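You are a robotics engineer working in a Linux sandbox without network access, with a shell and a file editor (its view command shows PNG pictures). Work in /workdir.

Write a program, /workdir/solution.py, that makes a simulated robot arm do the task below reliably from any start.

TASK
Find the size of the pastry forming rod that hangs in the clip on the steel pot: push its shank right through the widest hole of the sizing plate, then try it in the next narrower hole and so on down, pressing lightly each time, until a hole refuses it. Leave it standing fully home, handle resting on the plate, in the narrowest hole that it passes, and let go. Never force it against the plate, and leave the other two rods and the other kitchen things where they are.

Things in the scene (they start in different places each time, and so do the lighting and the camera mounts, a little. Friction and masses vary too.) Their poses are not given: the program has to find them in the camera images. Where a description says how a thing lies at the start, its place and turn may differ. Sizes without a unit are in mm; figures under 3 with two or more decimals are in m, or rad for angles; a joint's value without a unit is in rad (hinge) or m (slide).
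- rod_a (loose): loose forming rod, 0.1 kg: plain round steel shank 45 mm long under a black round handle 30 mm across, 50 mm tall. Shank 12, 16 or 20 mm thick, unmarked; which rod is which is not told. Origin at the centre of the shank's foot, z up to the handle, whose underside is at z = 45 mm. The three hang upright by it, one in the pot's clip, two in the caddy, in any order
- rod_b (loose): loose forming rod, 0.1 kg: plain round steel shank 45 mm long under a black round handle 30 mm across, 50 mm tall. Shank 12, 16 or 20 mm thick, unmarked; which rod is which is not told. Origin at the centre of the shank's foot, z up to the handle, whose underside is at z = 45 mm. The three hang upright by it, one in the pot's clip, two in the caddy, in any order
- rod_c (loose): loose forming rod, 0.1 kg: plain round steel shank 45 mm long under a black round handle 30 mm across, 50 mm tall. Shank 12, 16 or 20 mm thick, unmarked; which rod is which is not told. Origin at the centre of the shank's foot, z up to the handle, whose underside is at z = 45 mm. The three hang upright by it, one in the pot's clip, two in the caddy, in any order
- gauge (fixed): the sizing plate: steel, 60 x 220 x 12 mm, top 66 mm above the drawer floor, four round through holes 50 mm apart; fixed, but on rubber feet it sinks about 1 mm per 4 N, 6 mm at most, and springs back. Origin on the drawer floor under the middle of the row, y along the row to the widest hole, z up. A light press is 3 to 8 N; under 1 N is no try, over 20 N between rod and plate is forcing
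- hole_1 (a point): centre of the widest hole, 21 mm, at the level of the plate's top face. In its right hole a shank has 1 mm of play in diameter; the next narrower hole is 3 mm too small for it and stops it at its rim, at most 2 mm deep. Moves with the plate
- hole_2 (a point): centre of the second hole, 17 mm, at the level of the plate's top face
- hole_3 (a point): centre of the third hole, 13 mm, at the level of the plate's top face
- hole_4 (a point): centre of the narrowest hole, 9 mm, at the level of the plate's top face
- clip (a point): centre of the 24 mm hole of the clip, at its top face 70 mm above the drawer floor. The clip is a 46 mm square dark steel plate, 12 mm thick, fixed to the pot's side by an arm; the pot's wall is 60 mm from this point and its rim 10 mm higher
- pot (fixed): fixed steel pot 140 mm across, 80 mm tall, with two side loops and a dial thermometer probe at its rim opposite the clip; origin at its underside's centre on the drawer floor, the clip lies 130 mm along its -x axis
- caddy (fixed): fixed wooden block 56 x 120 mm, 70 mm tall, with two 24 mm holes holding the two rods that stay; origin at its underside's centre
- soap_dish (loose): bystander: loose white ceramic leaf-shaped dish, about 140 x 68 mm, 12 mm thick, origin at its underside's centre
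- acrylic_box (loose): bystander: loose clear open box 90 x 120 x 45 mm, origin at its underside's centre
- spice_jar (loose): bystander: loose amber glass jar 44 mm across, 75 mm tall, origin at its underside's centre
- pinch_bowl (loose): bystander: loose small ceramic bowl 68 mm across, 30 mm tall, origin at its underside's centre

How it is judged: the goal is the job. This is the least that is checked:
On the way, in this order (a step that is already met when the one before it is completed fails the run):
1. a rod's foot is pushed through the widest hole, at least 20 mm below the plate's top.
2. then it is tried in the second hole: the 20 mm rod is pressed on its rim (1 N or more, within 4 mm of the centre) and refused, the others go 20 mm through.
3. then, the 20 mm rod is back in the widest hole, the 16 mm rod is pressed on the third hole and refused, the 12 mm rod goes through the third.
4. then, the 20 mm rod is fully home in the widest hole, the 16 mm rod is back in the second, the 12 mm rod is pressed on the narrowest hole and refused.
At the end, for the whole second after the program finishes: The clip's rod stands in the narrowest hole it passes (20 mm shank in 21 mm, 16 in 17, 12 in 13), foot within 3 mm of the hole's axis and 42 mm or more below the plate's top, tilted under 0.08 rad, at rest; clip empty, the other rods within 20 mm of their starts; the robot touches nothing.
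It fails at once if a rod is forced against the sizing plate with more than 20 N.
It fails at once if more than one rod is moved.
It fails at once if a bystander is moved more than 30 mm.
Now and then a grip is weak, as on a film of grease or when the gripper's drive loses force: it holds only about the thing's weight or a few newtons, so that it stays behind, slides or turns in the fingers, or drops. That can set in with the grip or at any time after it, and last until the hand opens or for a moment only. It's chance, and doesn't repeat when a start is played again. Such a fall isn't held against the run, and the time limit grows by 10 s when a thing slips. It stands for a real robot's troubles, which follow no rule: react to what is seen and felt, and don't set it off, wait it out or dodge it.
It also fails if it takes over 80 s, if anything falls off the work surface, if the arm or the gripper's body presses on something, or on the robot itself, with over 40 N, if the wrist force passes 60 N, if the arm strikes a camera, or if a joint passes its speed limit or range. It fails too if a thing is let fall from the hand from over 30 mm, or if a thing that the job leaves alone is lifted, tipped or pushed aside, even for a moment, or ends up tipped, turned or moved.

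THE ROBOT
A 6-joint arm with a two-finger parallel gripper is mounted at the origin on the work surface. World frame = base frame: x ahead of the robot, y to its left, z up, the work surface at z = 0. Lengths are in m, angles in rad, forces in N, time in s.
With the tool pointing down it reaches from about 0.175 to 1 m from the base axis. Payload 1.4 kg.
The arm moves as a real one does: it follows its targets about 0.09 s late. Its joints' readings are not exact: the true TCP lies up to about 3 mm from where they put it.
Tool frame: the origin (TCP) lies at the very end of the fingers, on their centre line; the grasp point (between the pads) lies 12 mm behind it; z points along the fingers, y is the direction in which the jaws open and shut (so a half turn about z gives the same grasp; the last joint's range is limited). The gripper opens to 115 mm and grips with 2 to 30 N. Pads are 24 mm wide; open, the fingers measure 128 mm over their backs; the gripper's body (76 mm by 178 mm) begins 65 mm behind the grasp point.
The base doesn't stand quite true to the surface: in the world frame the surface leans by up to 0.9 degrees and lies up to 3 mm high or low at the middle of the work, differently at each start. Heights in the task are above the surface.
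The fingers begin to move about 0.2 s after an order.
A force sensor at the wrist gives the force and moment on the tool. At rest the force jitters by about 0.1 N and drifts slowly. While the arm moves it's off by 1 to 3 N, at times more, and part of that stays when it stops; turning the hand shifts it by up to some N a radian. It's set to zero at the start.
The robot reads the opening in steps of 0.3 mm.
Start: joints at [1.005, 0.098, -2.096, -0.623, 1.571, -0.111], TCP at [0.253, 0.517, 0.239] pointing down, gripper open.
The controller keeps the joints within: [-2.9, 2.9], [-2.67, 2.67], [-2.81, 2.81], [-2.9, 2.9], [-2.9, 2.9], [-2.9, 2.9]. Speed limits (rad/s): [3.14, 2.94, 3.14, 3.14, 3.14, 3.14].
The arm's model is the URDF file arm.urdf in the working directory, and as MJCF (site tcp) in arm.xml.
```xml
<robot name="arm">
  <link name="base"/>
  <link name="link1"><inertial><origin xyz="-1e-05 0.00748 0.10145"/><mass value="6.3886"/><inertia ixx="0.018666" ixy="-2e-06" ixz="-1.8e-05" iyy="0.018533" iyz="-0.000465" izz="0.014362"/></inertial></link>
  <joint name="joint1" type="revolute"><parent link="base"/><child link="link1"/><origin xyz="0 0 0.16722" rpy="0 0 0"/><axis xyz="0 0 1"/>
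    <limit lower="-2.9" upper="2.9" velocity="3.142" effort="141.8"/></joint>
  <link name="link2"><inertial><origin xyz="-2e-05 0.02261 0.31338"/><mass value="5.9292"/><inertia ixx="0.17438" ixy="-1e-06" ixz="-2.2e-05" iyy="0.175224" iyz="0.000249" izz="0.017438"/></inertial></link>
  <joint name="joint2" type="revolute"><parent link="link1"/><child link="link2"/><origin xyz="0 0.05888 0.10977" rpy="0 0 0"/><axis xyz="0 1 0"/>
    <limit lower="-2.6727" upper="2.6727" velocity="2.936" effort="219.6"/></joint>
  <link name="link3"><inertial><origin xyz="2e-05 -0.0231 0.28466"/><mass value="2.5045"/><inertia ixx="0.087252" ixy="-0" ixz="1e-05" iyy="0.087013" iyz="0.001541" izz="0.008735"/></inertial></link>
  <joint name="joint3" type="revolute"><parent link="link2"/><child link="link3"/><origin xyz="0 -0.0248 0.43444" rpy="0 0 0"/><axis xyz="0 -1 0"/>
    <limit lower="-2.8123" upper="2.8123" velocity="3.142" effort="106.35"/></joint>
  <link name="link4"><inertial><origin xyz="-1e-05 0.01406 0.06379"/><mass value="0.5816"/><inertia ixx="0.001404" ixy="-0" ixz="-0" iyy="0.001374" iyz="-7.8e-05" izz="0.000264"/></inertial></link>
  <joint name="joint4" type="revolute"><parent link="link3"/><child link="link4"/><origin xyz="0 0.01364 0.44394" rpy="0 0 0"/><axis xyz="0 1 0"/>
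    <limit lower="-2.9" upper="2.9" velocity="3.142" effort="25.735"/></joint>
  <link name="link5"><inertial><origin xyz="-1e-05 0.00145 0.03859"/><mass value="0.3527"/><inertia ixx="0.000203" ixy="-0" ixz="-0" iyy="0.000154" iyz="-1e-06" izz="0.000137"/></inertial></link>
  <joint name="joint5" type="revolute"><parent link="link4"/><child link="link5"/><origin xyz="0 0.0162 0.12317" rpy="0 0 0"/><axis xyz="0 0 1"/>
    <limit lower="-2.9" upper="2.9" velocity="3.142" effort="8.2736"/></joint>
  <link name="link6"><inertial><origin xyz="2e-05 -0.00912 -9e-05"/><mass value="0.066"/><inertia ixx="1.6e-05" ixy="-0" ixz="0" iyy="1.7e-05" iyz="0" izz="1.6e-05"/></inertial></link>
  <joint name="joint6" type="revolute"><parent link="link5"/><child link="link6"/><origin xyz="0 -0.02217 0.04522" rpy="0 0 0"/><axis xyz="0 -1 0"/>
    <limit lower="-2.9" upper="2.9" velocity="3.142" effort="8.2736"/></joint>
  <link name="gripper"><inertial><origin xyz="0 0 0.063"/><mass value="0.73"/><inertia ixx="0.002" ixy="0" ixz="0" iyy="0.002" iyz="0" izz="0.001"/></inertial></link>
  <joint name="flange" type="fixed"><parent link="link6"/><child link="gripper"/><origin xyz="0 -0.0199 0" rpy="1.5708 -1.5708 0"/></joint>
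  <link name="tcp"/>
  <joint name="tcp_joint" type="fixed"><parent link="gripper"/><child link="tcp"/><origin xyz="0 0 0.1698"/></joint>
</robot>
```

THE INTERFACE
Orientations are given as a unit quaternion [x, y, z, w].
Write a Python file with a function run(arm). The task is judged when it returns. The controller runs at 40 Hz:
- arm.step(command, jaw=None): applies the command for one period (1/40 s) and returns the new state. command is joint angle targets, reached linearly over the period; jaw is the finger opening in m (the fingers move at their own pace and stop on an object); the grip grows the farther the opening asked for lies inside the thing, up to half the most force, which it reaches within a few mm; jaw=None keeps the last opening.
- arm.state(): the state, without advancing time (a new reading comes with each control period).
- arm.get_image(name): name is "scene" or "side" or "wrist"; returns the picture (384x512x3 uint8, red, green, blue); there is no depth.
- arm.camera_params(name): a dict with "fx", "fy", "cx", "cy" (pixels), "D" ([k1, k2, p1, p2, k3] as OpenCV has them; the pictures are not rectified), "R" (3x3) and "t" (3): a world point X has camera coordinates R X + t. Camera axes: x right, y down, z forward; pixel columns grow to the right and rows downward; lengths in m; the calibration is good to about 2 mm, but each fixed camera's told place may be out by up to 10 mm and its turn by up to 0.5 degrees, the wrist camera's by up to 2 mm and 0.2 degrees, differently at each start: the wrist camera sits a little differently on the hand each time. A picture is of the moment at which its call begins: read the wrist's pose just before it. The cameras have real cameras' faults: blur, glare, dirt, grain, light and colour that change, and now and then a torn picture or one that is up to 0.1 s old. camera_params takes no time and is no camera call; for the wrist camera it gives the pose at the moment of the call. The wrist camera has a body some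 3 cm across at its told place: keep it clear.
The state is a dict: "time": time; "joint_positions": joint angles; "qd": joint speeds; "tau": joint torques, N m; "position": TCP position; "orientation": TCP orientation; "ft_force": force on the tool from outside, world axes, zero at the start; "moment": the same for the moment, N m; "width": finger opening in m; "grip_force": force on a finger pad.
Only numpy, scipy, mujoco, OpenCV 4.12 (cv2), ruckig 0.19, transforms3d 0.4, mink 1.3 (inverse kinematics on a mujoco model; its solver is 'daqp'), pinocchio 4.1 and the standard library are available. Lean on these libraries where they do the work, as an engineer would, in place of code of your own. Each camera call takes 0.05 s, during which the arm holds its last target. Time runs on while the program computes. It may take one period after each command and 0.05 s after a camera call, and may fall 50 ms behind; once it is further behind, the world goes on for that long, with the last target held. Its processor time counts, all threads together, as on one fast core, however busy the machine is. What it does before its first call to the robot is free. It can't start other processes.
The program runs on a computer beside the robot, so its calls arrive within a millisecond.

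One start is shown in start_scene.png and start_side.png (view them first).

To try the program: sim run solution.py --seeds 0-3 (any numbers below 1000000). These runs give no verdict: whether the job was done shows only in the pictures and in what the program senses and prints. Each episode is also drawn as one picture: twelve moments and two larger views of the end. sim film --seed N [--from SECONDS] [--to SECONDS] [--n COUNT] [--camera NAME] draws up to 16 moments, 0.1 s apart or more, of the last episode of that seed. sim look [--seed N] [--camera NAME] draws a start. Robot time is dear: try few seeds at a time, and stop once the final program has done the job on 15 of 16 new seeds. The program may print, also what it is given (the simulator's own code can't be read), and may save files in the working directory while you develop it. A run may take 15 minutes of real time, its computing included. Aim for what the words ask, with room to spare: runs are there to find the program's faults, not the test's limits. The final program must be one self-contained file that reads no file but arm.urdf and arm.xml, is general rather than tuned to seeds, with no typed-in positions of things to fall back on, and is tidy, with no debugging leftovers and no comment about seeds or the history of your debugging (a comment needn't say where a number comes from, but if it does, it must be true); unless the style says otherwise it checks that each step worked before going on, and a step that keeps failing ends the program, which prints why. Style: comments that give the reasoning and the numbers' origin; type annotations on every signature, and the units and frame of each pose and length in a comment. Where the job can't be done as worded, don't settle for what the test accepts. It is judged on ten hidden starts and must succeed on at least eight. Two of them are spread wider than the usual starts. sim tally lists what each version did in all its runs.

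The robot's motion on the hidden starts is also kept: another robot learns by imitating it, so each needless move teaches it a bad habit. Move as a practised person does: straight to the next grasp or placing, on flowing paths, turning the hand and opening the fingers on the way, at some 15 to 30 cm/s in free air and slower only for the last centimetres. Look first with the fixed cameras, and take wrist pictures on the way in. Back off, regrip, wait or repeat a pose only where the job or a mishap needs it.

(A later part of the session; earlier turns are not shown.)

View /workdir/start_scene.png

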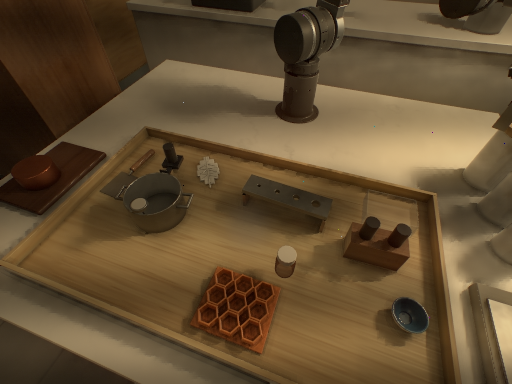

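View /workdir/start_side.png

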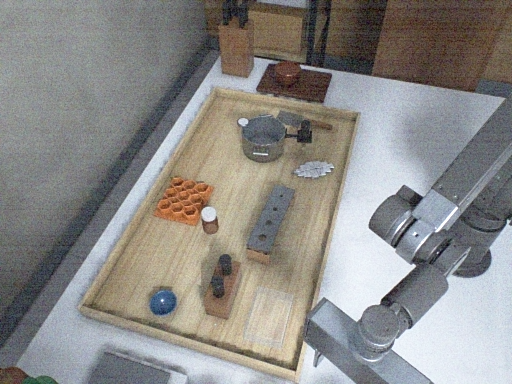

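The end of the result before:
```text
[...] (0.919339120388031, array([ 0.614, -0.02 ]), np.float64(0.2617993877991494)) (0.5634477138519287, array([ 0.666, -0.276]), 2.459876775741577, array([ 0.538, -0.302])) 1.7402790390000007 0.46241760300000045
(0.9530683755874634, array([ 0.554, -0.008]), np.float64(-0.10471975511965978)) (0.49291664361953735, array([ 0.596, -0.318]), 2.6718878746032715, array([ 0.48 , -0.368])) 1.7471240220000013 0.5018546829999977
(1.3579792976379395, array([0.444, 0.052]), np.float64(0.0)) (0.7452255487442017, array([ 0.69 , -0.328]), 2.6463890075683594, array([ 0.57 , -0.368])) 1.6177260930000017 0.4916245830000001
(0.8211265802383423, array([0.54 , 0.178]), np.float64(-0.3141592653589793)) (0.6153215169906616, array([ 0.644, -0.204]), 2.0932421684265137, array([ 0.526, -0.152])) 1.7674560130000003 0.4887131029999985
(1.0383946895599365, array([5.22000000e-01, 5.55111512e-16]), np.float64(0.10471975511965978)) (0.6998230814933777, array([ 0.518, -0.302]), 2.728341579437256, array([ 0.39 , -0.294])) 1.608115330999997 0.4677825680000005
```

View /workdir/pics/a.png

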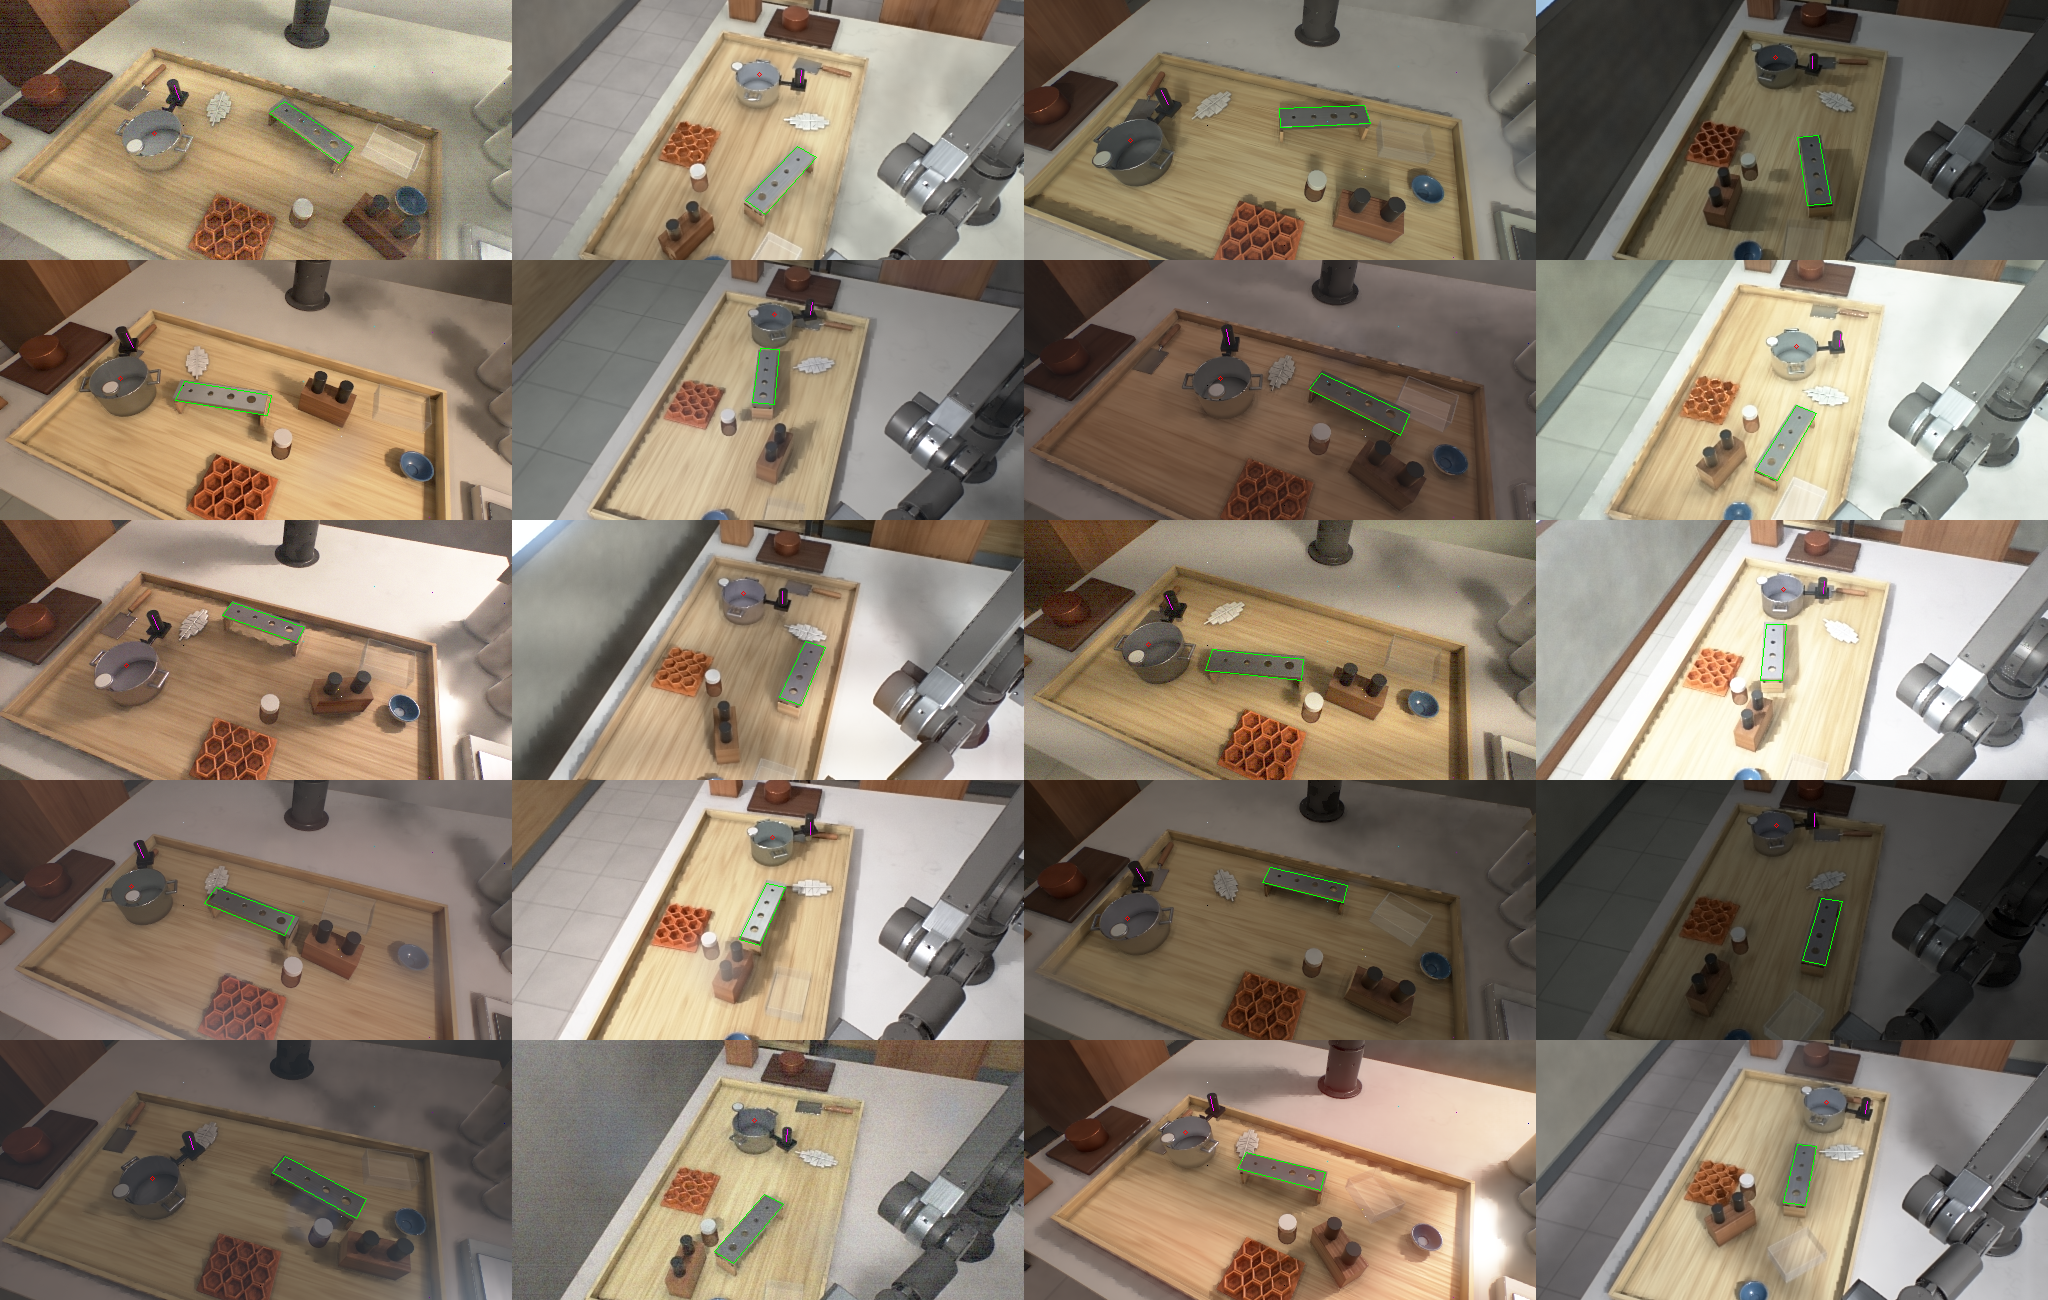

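```bash
cd /workdir; cat base.py > ex.py; cat >> ex.py <<'E'
import pickle,time
def run(arm):
    r=Robot(arm); vs=[r.look(n) for n in('scene','side')]
    p=coarse_plate(vs); rod=coarse_rod(vs)[3]; yaw=p[2]; shots=[]
    def shot(tag):
        s=r.s; v=r.look('wrist'); shots.append((tag,s,v.image,v.cam))
    r.hold(1)
    r.go([*p[1],0.2,yaw]); shot('p0'); r.hold(10); shot('p1')
    r.go([*p[1],0.135,yaw]); r.hold(10); shot('p2')
    r.jaw=0.06
    r.go([*rod,0.2,yaw]); r.hold(8); shot('r0')
    r.go([*rod,0.16,yaw]); r.hold(8); shot('r1')
    r.go([*rod,0.135,yaw]); r.hold(8); shot('r2')
    pickle.dump(dict(p=p,rod=rod,shots=shots,log=r.log),open('data/ex_%d.pkl'%time.time_ns(),'wb'))
E
sim run ex.py --seeds 0,1,21; python3 - <<'E'
import pickle,glob,cv2,numpy as np
rows=[]
for f in sorted(glob.glob('data/ex_*')):
    d=pickle.load(open(f,'rb'));rows.append(np.hstack([d['shots'][i][2] for i in (1,2,3,5)]))
cv2.imwrite('pics/a.png',np.vstack(rows)[...,::-1])
E
```

View /workdir/pics/a.png

```text
seed 0: ran (8.63 s, 0.33 s of it while the program computed)
  peaks (forces smoothed over 0.04 s; joint_speed as a share of its limit): {'wrist_N': 0.83, 'joint_speed': 0.22}
seed 1: ran (8.82 s, 0.38 s of it while the program computed)
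  peaks (forces smoothed over 0.04 s; joint_speed as a share of its limit): {'wrist_N': 0.82, 'joint_speed': 0.22}
seed 21: ran (8.42 s, 0.38 s of it while the program computed)
  peaks (forces smoothed over 0.04 s; joint_speed as a share of its limit): {'wrist_N': 0.92, 'joint_speed': 0.22}
seed 0 drawn, picture: /workdir/pics/film_13_0.png
seed 1 drawn, picture: /workdir/pics/film_13_1.png
seed 21 drawn, picture: /workdir/pics/film_13_21.png
3 run
```

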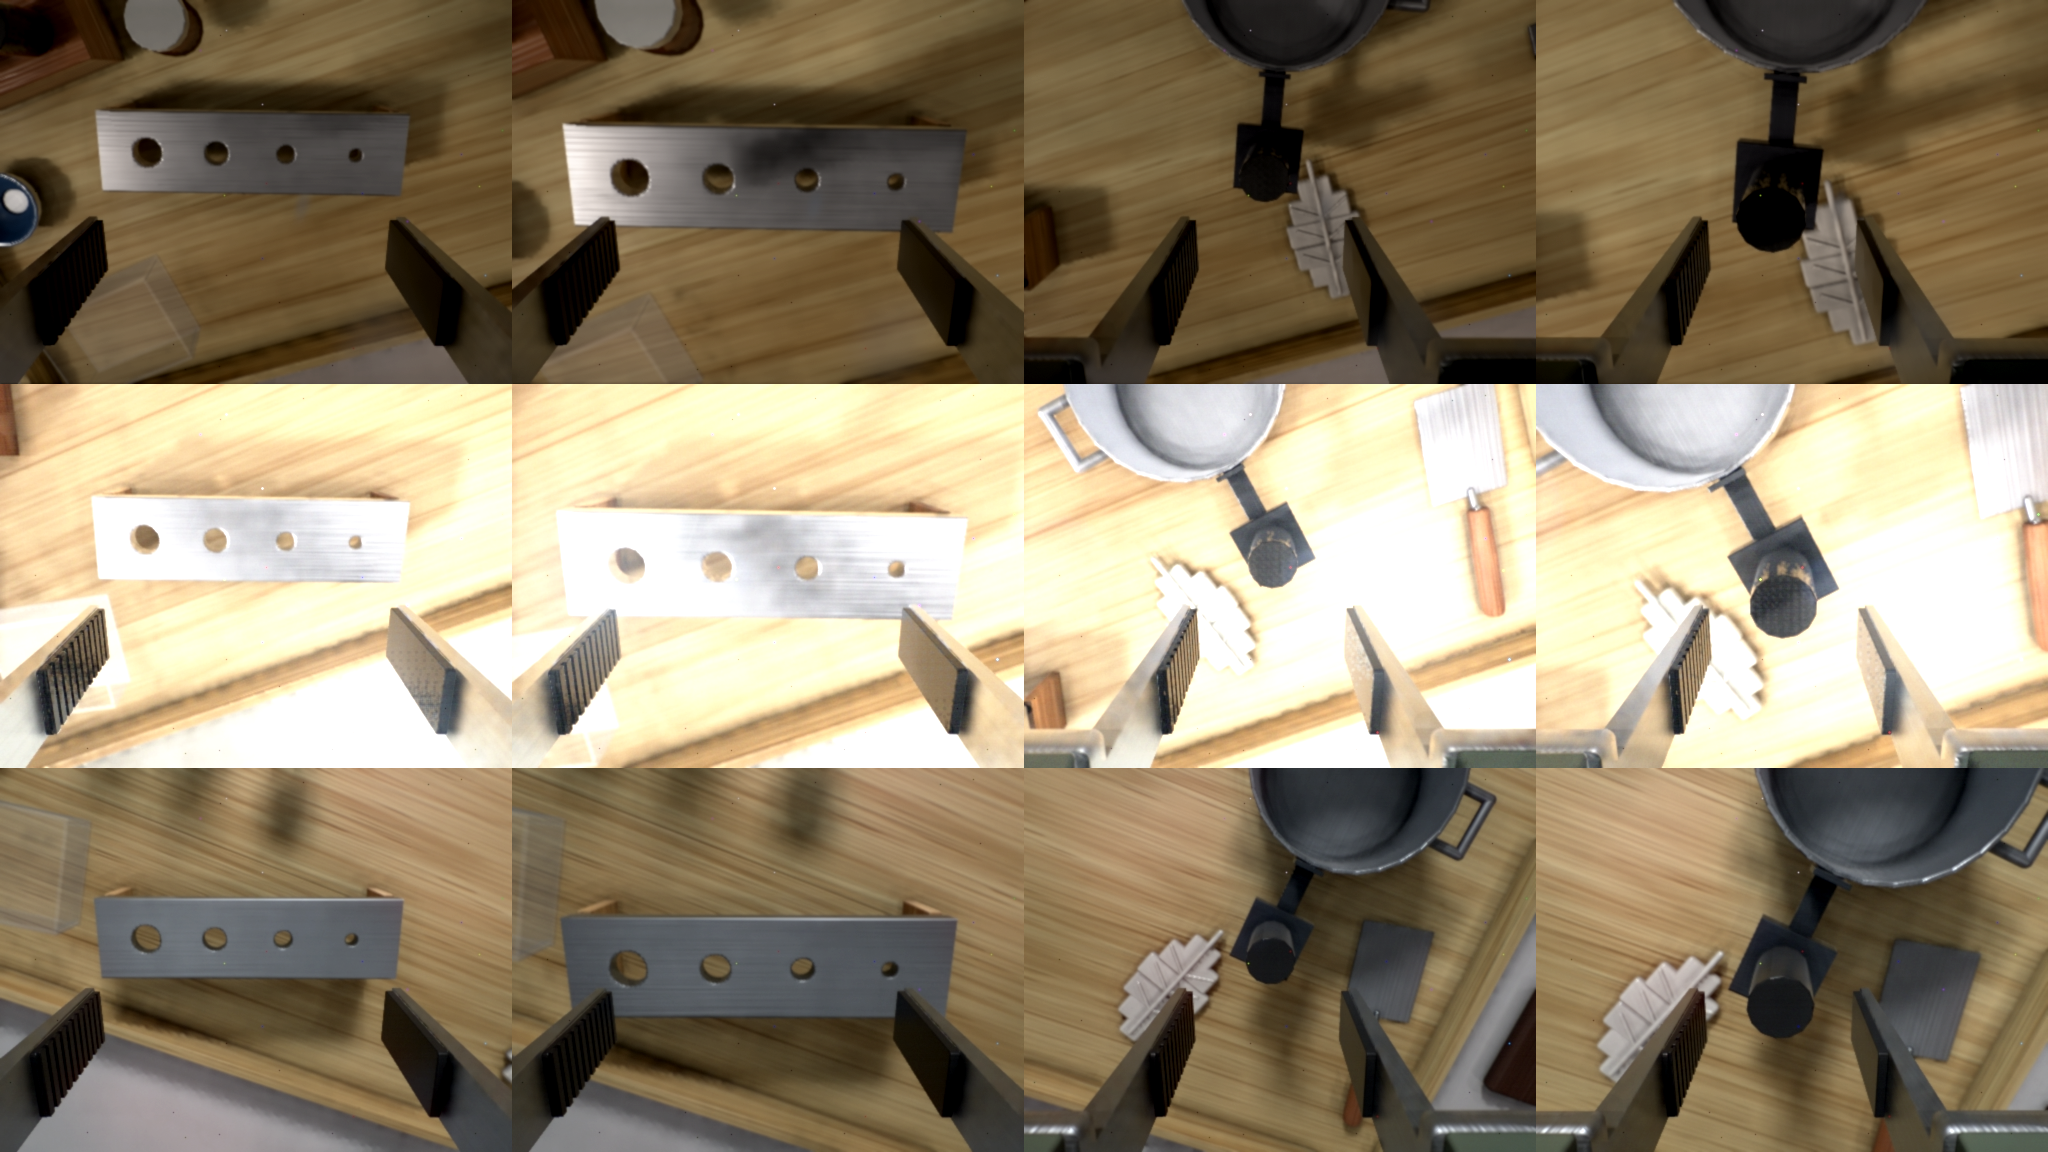

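```bash
cd /workdir; python3 - <<'E'
import pickle,glob,cv2,numpy as np
np.set_printoptions(precision=4,suppress=True,linewidth=200)
rows=[]
for f in sorted(glob.glob('data/ex_*')):
    d=pickle.load(open(f,'rb'));a=d['shots'][2][2][130:240,40:240];b=d['shots'][5][2][130:280,170:320]
    g=lambda x:(255*(x/ x.max())**0.6).astype('u1')
    rows.append(np.hstack([cv2.resize(a,(1000,550),interpolation=cv2.INTER_CUBIC),cv2.resize(g(b),(550,550),interpolation=cv2.INTER_CUBIC)]))
cv2.imwrite('pics/a.png',np.vstack(rows)[...,::-1])
for p,s in d['log'][::4]: print(round(s['time'],2),p[:3],(s['position']-p[:3])*1e3,s['ft_force'],s['moment'],round(s['width'],4))
E
```

View /workdir/pics/a.png

```text
0.5 [0.2522 0.5159 0.2373] [ 0.0004 -0.0023 -0.0021] [ 0.0895 -0.0376  0.1083] [-0.0039 -0.0001  0.0069] 0.1152
0.6 [0.2527 0.5149 0.2372] [-0.6121  0.8586 -0.2656] [0.0581 0.0462 0.1519] [ 0.0093 -0.0008 -0.0011] 0.1152
0.7 [0.2562 0.5082 0.2366] [-3.5222  5.6817 -0.655 ] [-0.1952  0.6429 -0.4284] [0.0359 0.0224 0.0085] 0.1152
0.8 [0.2638 0.4935 0.2352] [-6.6256 12.5558  0.0653] [-0.4976  0.6032  0.1796] [0.0585 0.0249 0.005 ] 0.1152
0.9 [0.2756 0.471  0.2331] [-9.7003 18.3252  0.8382] [-0.4005  1.0164  0.0328] [0.0525 0.0202 0.0025] 0.1152
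1.0 [0.2899 0.4436 0.2306] [-11.6599  21.39     1.3155] [-0.1942  0.0965  0.8943] [0.0243 0.0065 0.0004] 0.1152
1.1 [0.3045 0.4156 0.228 ] [-11.9934  21.1375   1.4778] [-1.2204  0.1403 -0.0968] [-0.0109  0.      0.0076] 0.1152
1.2 [0.3192 0.3876 0.2254] [-11.9715  20.75     1.7127] [-0.1907  0.0527 -0.4736] [ 0.002  -0.0073  0.0057] 0.1152
1.3 [0.3338 0.3596 0.2228] [-11.8964  20.7621   1.9159] [-0.6261  0.017   1.2264] [-0.0065 -0.0074  0.0051] 0.1152
1.4 [0.3484 0.3316 0.2202] [-11.9194  20.8096   1.9705] [ 0.3737  0.4548 -0.3451] [-0.0025  0.0002 -0.0049] 0.1152
1.5 [0.363  0.3036 0.2176] [-11.987   20.8476   1.998 ] [-0.4119 -0.0836 -0.2116] [-0.0052  0.009  -0.0012] 0.1152
1.6 [0.3776 0.2756 0.215 ] [-12.0487  20.8949   2.0469] [-1.0548  1.4314 -1.0652] [-0.003   0.0007 -0.0049] 0.1152
1.7 [0.3923 0.2476 0.2124] [-12.0979  20.9457   2.1005] [-1.2198 -0.4942 -0.3874] [-0.0085  0.002   0.0092] 0.1152
1.8 [0.4069 0.2196 0.2098] [-12.142   20.9922   2.1466] [-1.203   0.7618  1.113 ] [-0.0023  0.0036  0.0074] 0.1152
1.9 [0.4215 0.1916 0.2072] [-12.1214  21.055    2.7666] [-0.2786  0.4538  0.9855] [-0.0054  0.0019  0.0013] 0.1152
2.0 [0.436  0.1638 0.2046] [-12.0773  20.8149   3.0587] [-0.5562  0.176  -0.4037] [-0.0068 -0.0024 -0.0087] 0.1152
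2.1 [0.4484 0.14   0.2024] [-11.0183  17.3096   2.0433] [-0.5371 -0.1658 -0.1582] [-0.0305 -0.0098  0.0061] 0.1152
2.2 [0.4569 0.1238 0.2009] [-7.7377 10.888   1.0988] [ 0.3264  0.0393 -0.918 ] [-0.0525 -0.024  -0.0086] 0.1152
2.3 [0.4611 0.1157 0.2002] [-4.1619  4.3282  0.2757] [ 0.2736 -0.4193  0.0307] [-0.0543 -0.0175 -0.0081] 0.1152
2.4 [0.462 0.114 0.2  ] [-1.2881 -0.1835 -0.2053] [-0.3688 -0.673   0.3128] [-0.043  -0.019   0.0026] 0.1152
2.55 [0.462 0.114 0.2  ] [-0.4954 -0.4191 -0.0071] [-0.7781  0.0666 -0.1118] [-0.0023  0.0003 -0.0094] 0.1152
2.65 [0.462 0.114 0.2  ] [-0.4789  0.0192  0.1109] [-0.7588  0.1402  0.0807] [-0.0038  0.0119  0.0051] 0.1152
2.8 [0.462 0.114 0.2  ] [-0.1898  0.2535  0.3792] [-0.7828 -0.0085  0.0189] [-0.0022 -0.0043  0.0033] 0.1152
2.9 [0.462 0.114 0.198] [-0.0152  0.2873  2.1408] [-0.9303  0.0167 -0.1291] [-0.0069  0.0182  0.0048] 0.1152
3.0 [0.462  0.114  0.1894] [1.4037 0.4461 9.3858] [-1.111  -0.1868  0.6941] [-0.0122 -0.0015  0.001 ] 0.1152
3.1 [0.462  0.114  0.1737] [ 2.1772  0.53   16.0328] [-0.6875 -0.2531  0.6449] [-0.0038  0.0063 -0.0011] 0.1152
3.2 [0.462  0.114  0.1559] [ 1.4634  0.4493 16.3945] [ 0.1078 -0.1052 -0.5104] [-0.0049 -0.0027 -0.0085] 0.1152
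3.3 [0.462  0.114  0.1421] [ 0.0432  0.2914 10.558 ] [-0.7201  0.1665 -0.6042] [-0.0081 -0.0026  0.0023] 0.1152
3.4 [0.462  0.114  0.1358] [-1.3471  0.1378  1.7929] [-0.4703 -0.4555 -0.5043] [-0.0098 -0.0077  0.004 ] 0.1152
3.5 [0.462 0.114 0.135] [-1.5755  0.1144 -2.9258] [-0.7414  0.0103 -0.7109] [-0.0116 -0.0078  0.0059] 0.1152
3.6 [0.462 0.114 0.135] [-0.5971  0.2239 -1.3398] [-0.4621 -0.0829 -0.4457] [-0.     -0.0059 -0.0016] 0.1152
3.7 [0.462 0.114 0.135] [0.0987 0.2996 0.6683] [-0.656  -0.2235 -0.1967] [-0.0059  0.0007  0.0037] 0.1152
3.85 [0.462  0.1139 0.135 ] [0.2697 0.446  1.1427] [-0.5563  0.0647 -0.1824] [0.0001 0.0094 0.0024] 0.1152
3.95 [0.4628 0.1106 0.1356] [-0.4087  3.2497  0.5874] [-0.9683  0.176  -0.5712] [0.022  0.0174 0.0044] 0.1152
4.05 [0.4654 0.1    0.1374] [-2.1039  9.2944 -1.3126] [-0.7436  1.1138 -0.0733] [0.048  0.0057 0.0099] 0.1117
4.15 [0.4699 0.0813 0.1406] [-4.071  15.4707 -3.2909] [-0.568   0.3343  0.1093] [0.0408 0.0175 0.0061] 0.0979
4.25 [0.4761 0.0556 0.1449] [-5.3314 20.6989 -4.1144] [-0.719  -0.2871 -0.4948] [ 0.0319  0.0093 -0.0008] 0.0822
4.35 [0.4828 0.0277 0.1497] [-5.577  22.1039 -3.9968] [-0.0664 -0.2123  0.6286] [0.0027 0.006  0.0007] 0.0665
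4.45 [ 0.4895 -0.0003  0.1545] [-5.308  21.6575 -3.5503] [-0.8915 -0.0287  0.6345] [-0.0124 -0.0026  0.0041] 0.0609
4.55 [ 0.4963 -0.0283  0.1592] [-5.188  21.345  -3.0639] [ 0.645  -0.0264  0.7645] [-0.0023  0.0027 -0.0021] 0.0601
4.65 [ 0.503  -0.0563  0.164 ] [-5.0595 21.2129 -2.4137] [ 0.3405 -0.7288  0.3704] [-0.0001  0.0007  0.0027] 0.0601
4.75 [ 0.5098 -0.0843  0.1687] [-5.0978 21.1634 -2.3125] [-0.2376  0.0969  0.4616] [-0.0071  0.0026  0.0016] 0.0601
4.85 [ 0.5165 -0.1123  0.1735] [-5.1854 21.1402 -2.3896] [-0.1441  0.2256  0.1996] [-0.0091  0.0064 -0.0035] 0.0601
4.95 [ 0.5233 -0.1403  0.1783] [-5.2552 21.1246 -2.4327] [-1.4229 -0.7214 -0.227 ] [-0.0044  0.0026 -0.0016] 0.0601
5.05 [ 0.53   -0.1683  0.183 ] [-5.31   21.1069 -2.4413] [-1.6198 -0.2213 -0.1519] [-0.0056  0.0035  0.004 ] 0.0601
5.15 [ 0.5367 -0.1963  0.1878] [-5.3709 21.0959 -2.4543] [-0.5559 -0.4585  0.3447] [-0.0036 -0.0029  0.0004] 0.0601
5.25 [ 0.5433 -0.2237  0.1925] [-5.2786 20.4809 -2.3627] [-0.7453  0.5086 -1.3154] [-0.0139  0.0038  0.0027] 0.0601
5.35 [ 0.5487 -0.2461  0.1963] [-4.0906 16.0139 -1.5458] [-0.8396 -1.399   0.185 ] [-0.0393  0.0035  0.0075] 0.0601
5.45 [ 0.5522 -0.2605  0.1987] [-2.1763  9.0413 -0.3681] [-0.1677 -0.7019 -0.1702] [-0.0496 -0.0108  0.0093] 0.0601
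5.55 [ 0.5538 -0.2671  0.1998] [-0.718   2.81    0.2428] [-0.0257 -0.8576  0.4205] [-0.0568 -0.0099 -0.0022] 0.0601
5.65 [ 0.554 -0.268  0.2  ] [-0.1584 -0.3631  0.1363] [-0.574  -0.407  -0.1737] [-0.0308  0.0006 -0.0093] 0.0601
5.75 [ 0.554 -0.268  0.2  ] [-0.4102 -0.264  -0.1876] [-0.7167  0.1451 -0.1092] [-0.0046  0.0096 -0.0043] 0.0601
5.85 [ 0.554 -0.268  0.2  ] [-0.4602 -0.0061 -0.3405] [-0.7534 -0.0163  0.0238] [-0.005   0.0041  0.0021] 0.0601
6.0 [ 0.554 -0.268  0.199] [-0.3533  0.2136  0.6605] [-0.9792 -0.1989  0.0936] [-0.0049  0.0018 -0.0048] 0.0601
6.1 [ 0.554  -0.268   0.1923] [ 0.1667 -0.0411  7.037 ] [-0.8973  0.1041  0.6549] [-0.0047  0.0087  0.0045] 0.0601
6.2 [ 0.554 -0.268  0.18 ] [ 1.1497 -0.6121 13.2848] [-0.8572  0.3354  1.1448] [-0.0056 -0.0025  0.0007] 0.0601
6.3 [ 0.554  -0.268   0.1677] [ 0.2867 -0.0818 10.7419] [-0.3137 -0.2278 -0.3123] [-0.0062  0.0065  0.0062] 0.0601
6.4 [ 0.554 -0.268  0.161] [-1.1123  0.7802  2.4142] [-0.5753  0.5489 -0.2231] [-0.0048 -0.0033 -0.0046] 0.0601
6.5 [ 0.554 -0.268  0.16 ] [-1.5264  1.0348 -3.4669] [-0.5249 -0.2855 -0.8399] [-0.0145 -0.0027 -0.0011] 0.0601
6.6 [ 0.554 -0.268  0.16 ] [-0.859   0.6306 -2.5468] [-0.5488  0.041  -0.2796] [-0.0036  0.0062  0.0012] 0.0601
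6.7 [ 0.554 -0.268  0.16 ] [-0.1652  0.1996 -0.41  ] [-0.9946 -0.5423  0.2552] [-0.0052 -0.0057  0.0062] 0.0601
6.85 [ 0.554 -0.268  0.159] [ 0.1559 -0.0035  1.5708] [-0.6515 -0.0376 -0.1077] [-0.0062 -0.0022  0.002 ] 0.0601
6.95 [ 0.554  -0.268   0.1528] [ 1.0065 -0.5245  7.7768] [-0.9735  0.0707  0.5483] [-0.0058  0.0029 -0.0019] 0.0601
7.05 [ 0.554  -0.268   0.1432] [ 1.7455 -0.9822 11.4343] [-0.1325 -0.1875  0.3983] [-0.0049 -0.0157 -0.0023] 0.0601
7.15 [ 0.554  -0.268   0.1364] [ 0.3716 -0.1376  5.8596] [-0.846   0.8182  0.0101] [-0.0036 -0.0008  0.0007] 0.0601
7.25 [ 0.554 -0.268  0.135] [-1.2282  0.8517 -2.2528] [-0.7899 -0.2197 -0.8316] [ 0.0023  0.0058 -0.0038] 0.0601
7.35 [ 0.554 -0.268  0.135] [-1.0778  0.76   -3.1082] [-0.9039 -0.374   0.0841] [-0.0089 -0.0106  0.0014] 0.0601
7.45 [ 0.554 -0.268  0.135] [-0.5356  0.4283 -1.3748] [-0.5568 -0.1253  0.3196] [-0.0166 -0.0009 -0.0018] 0.0601
```

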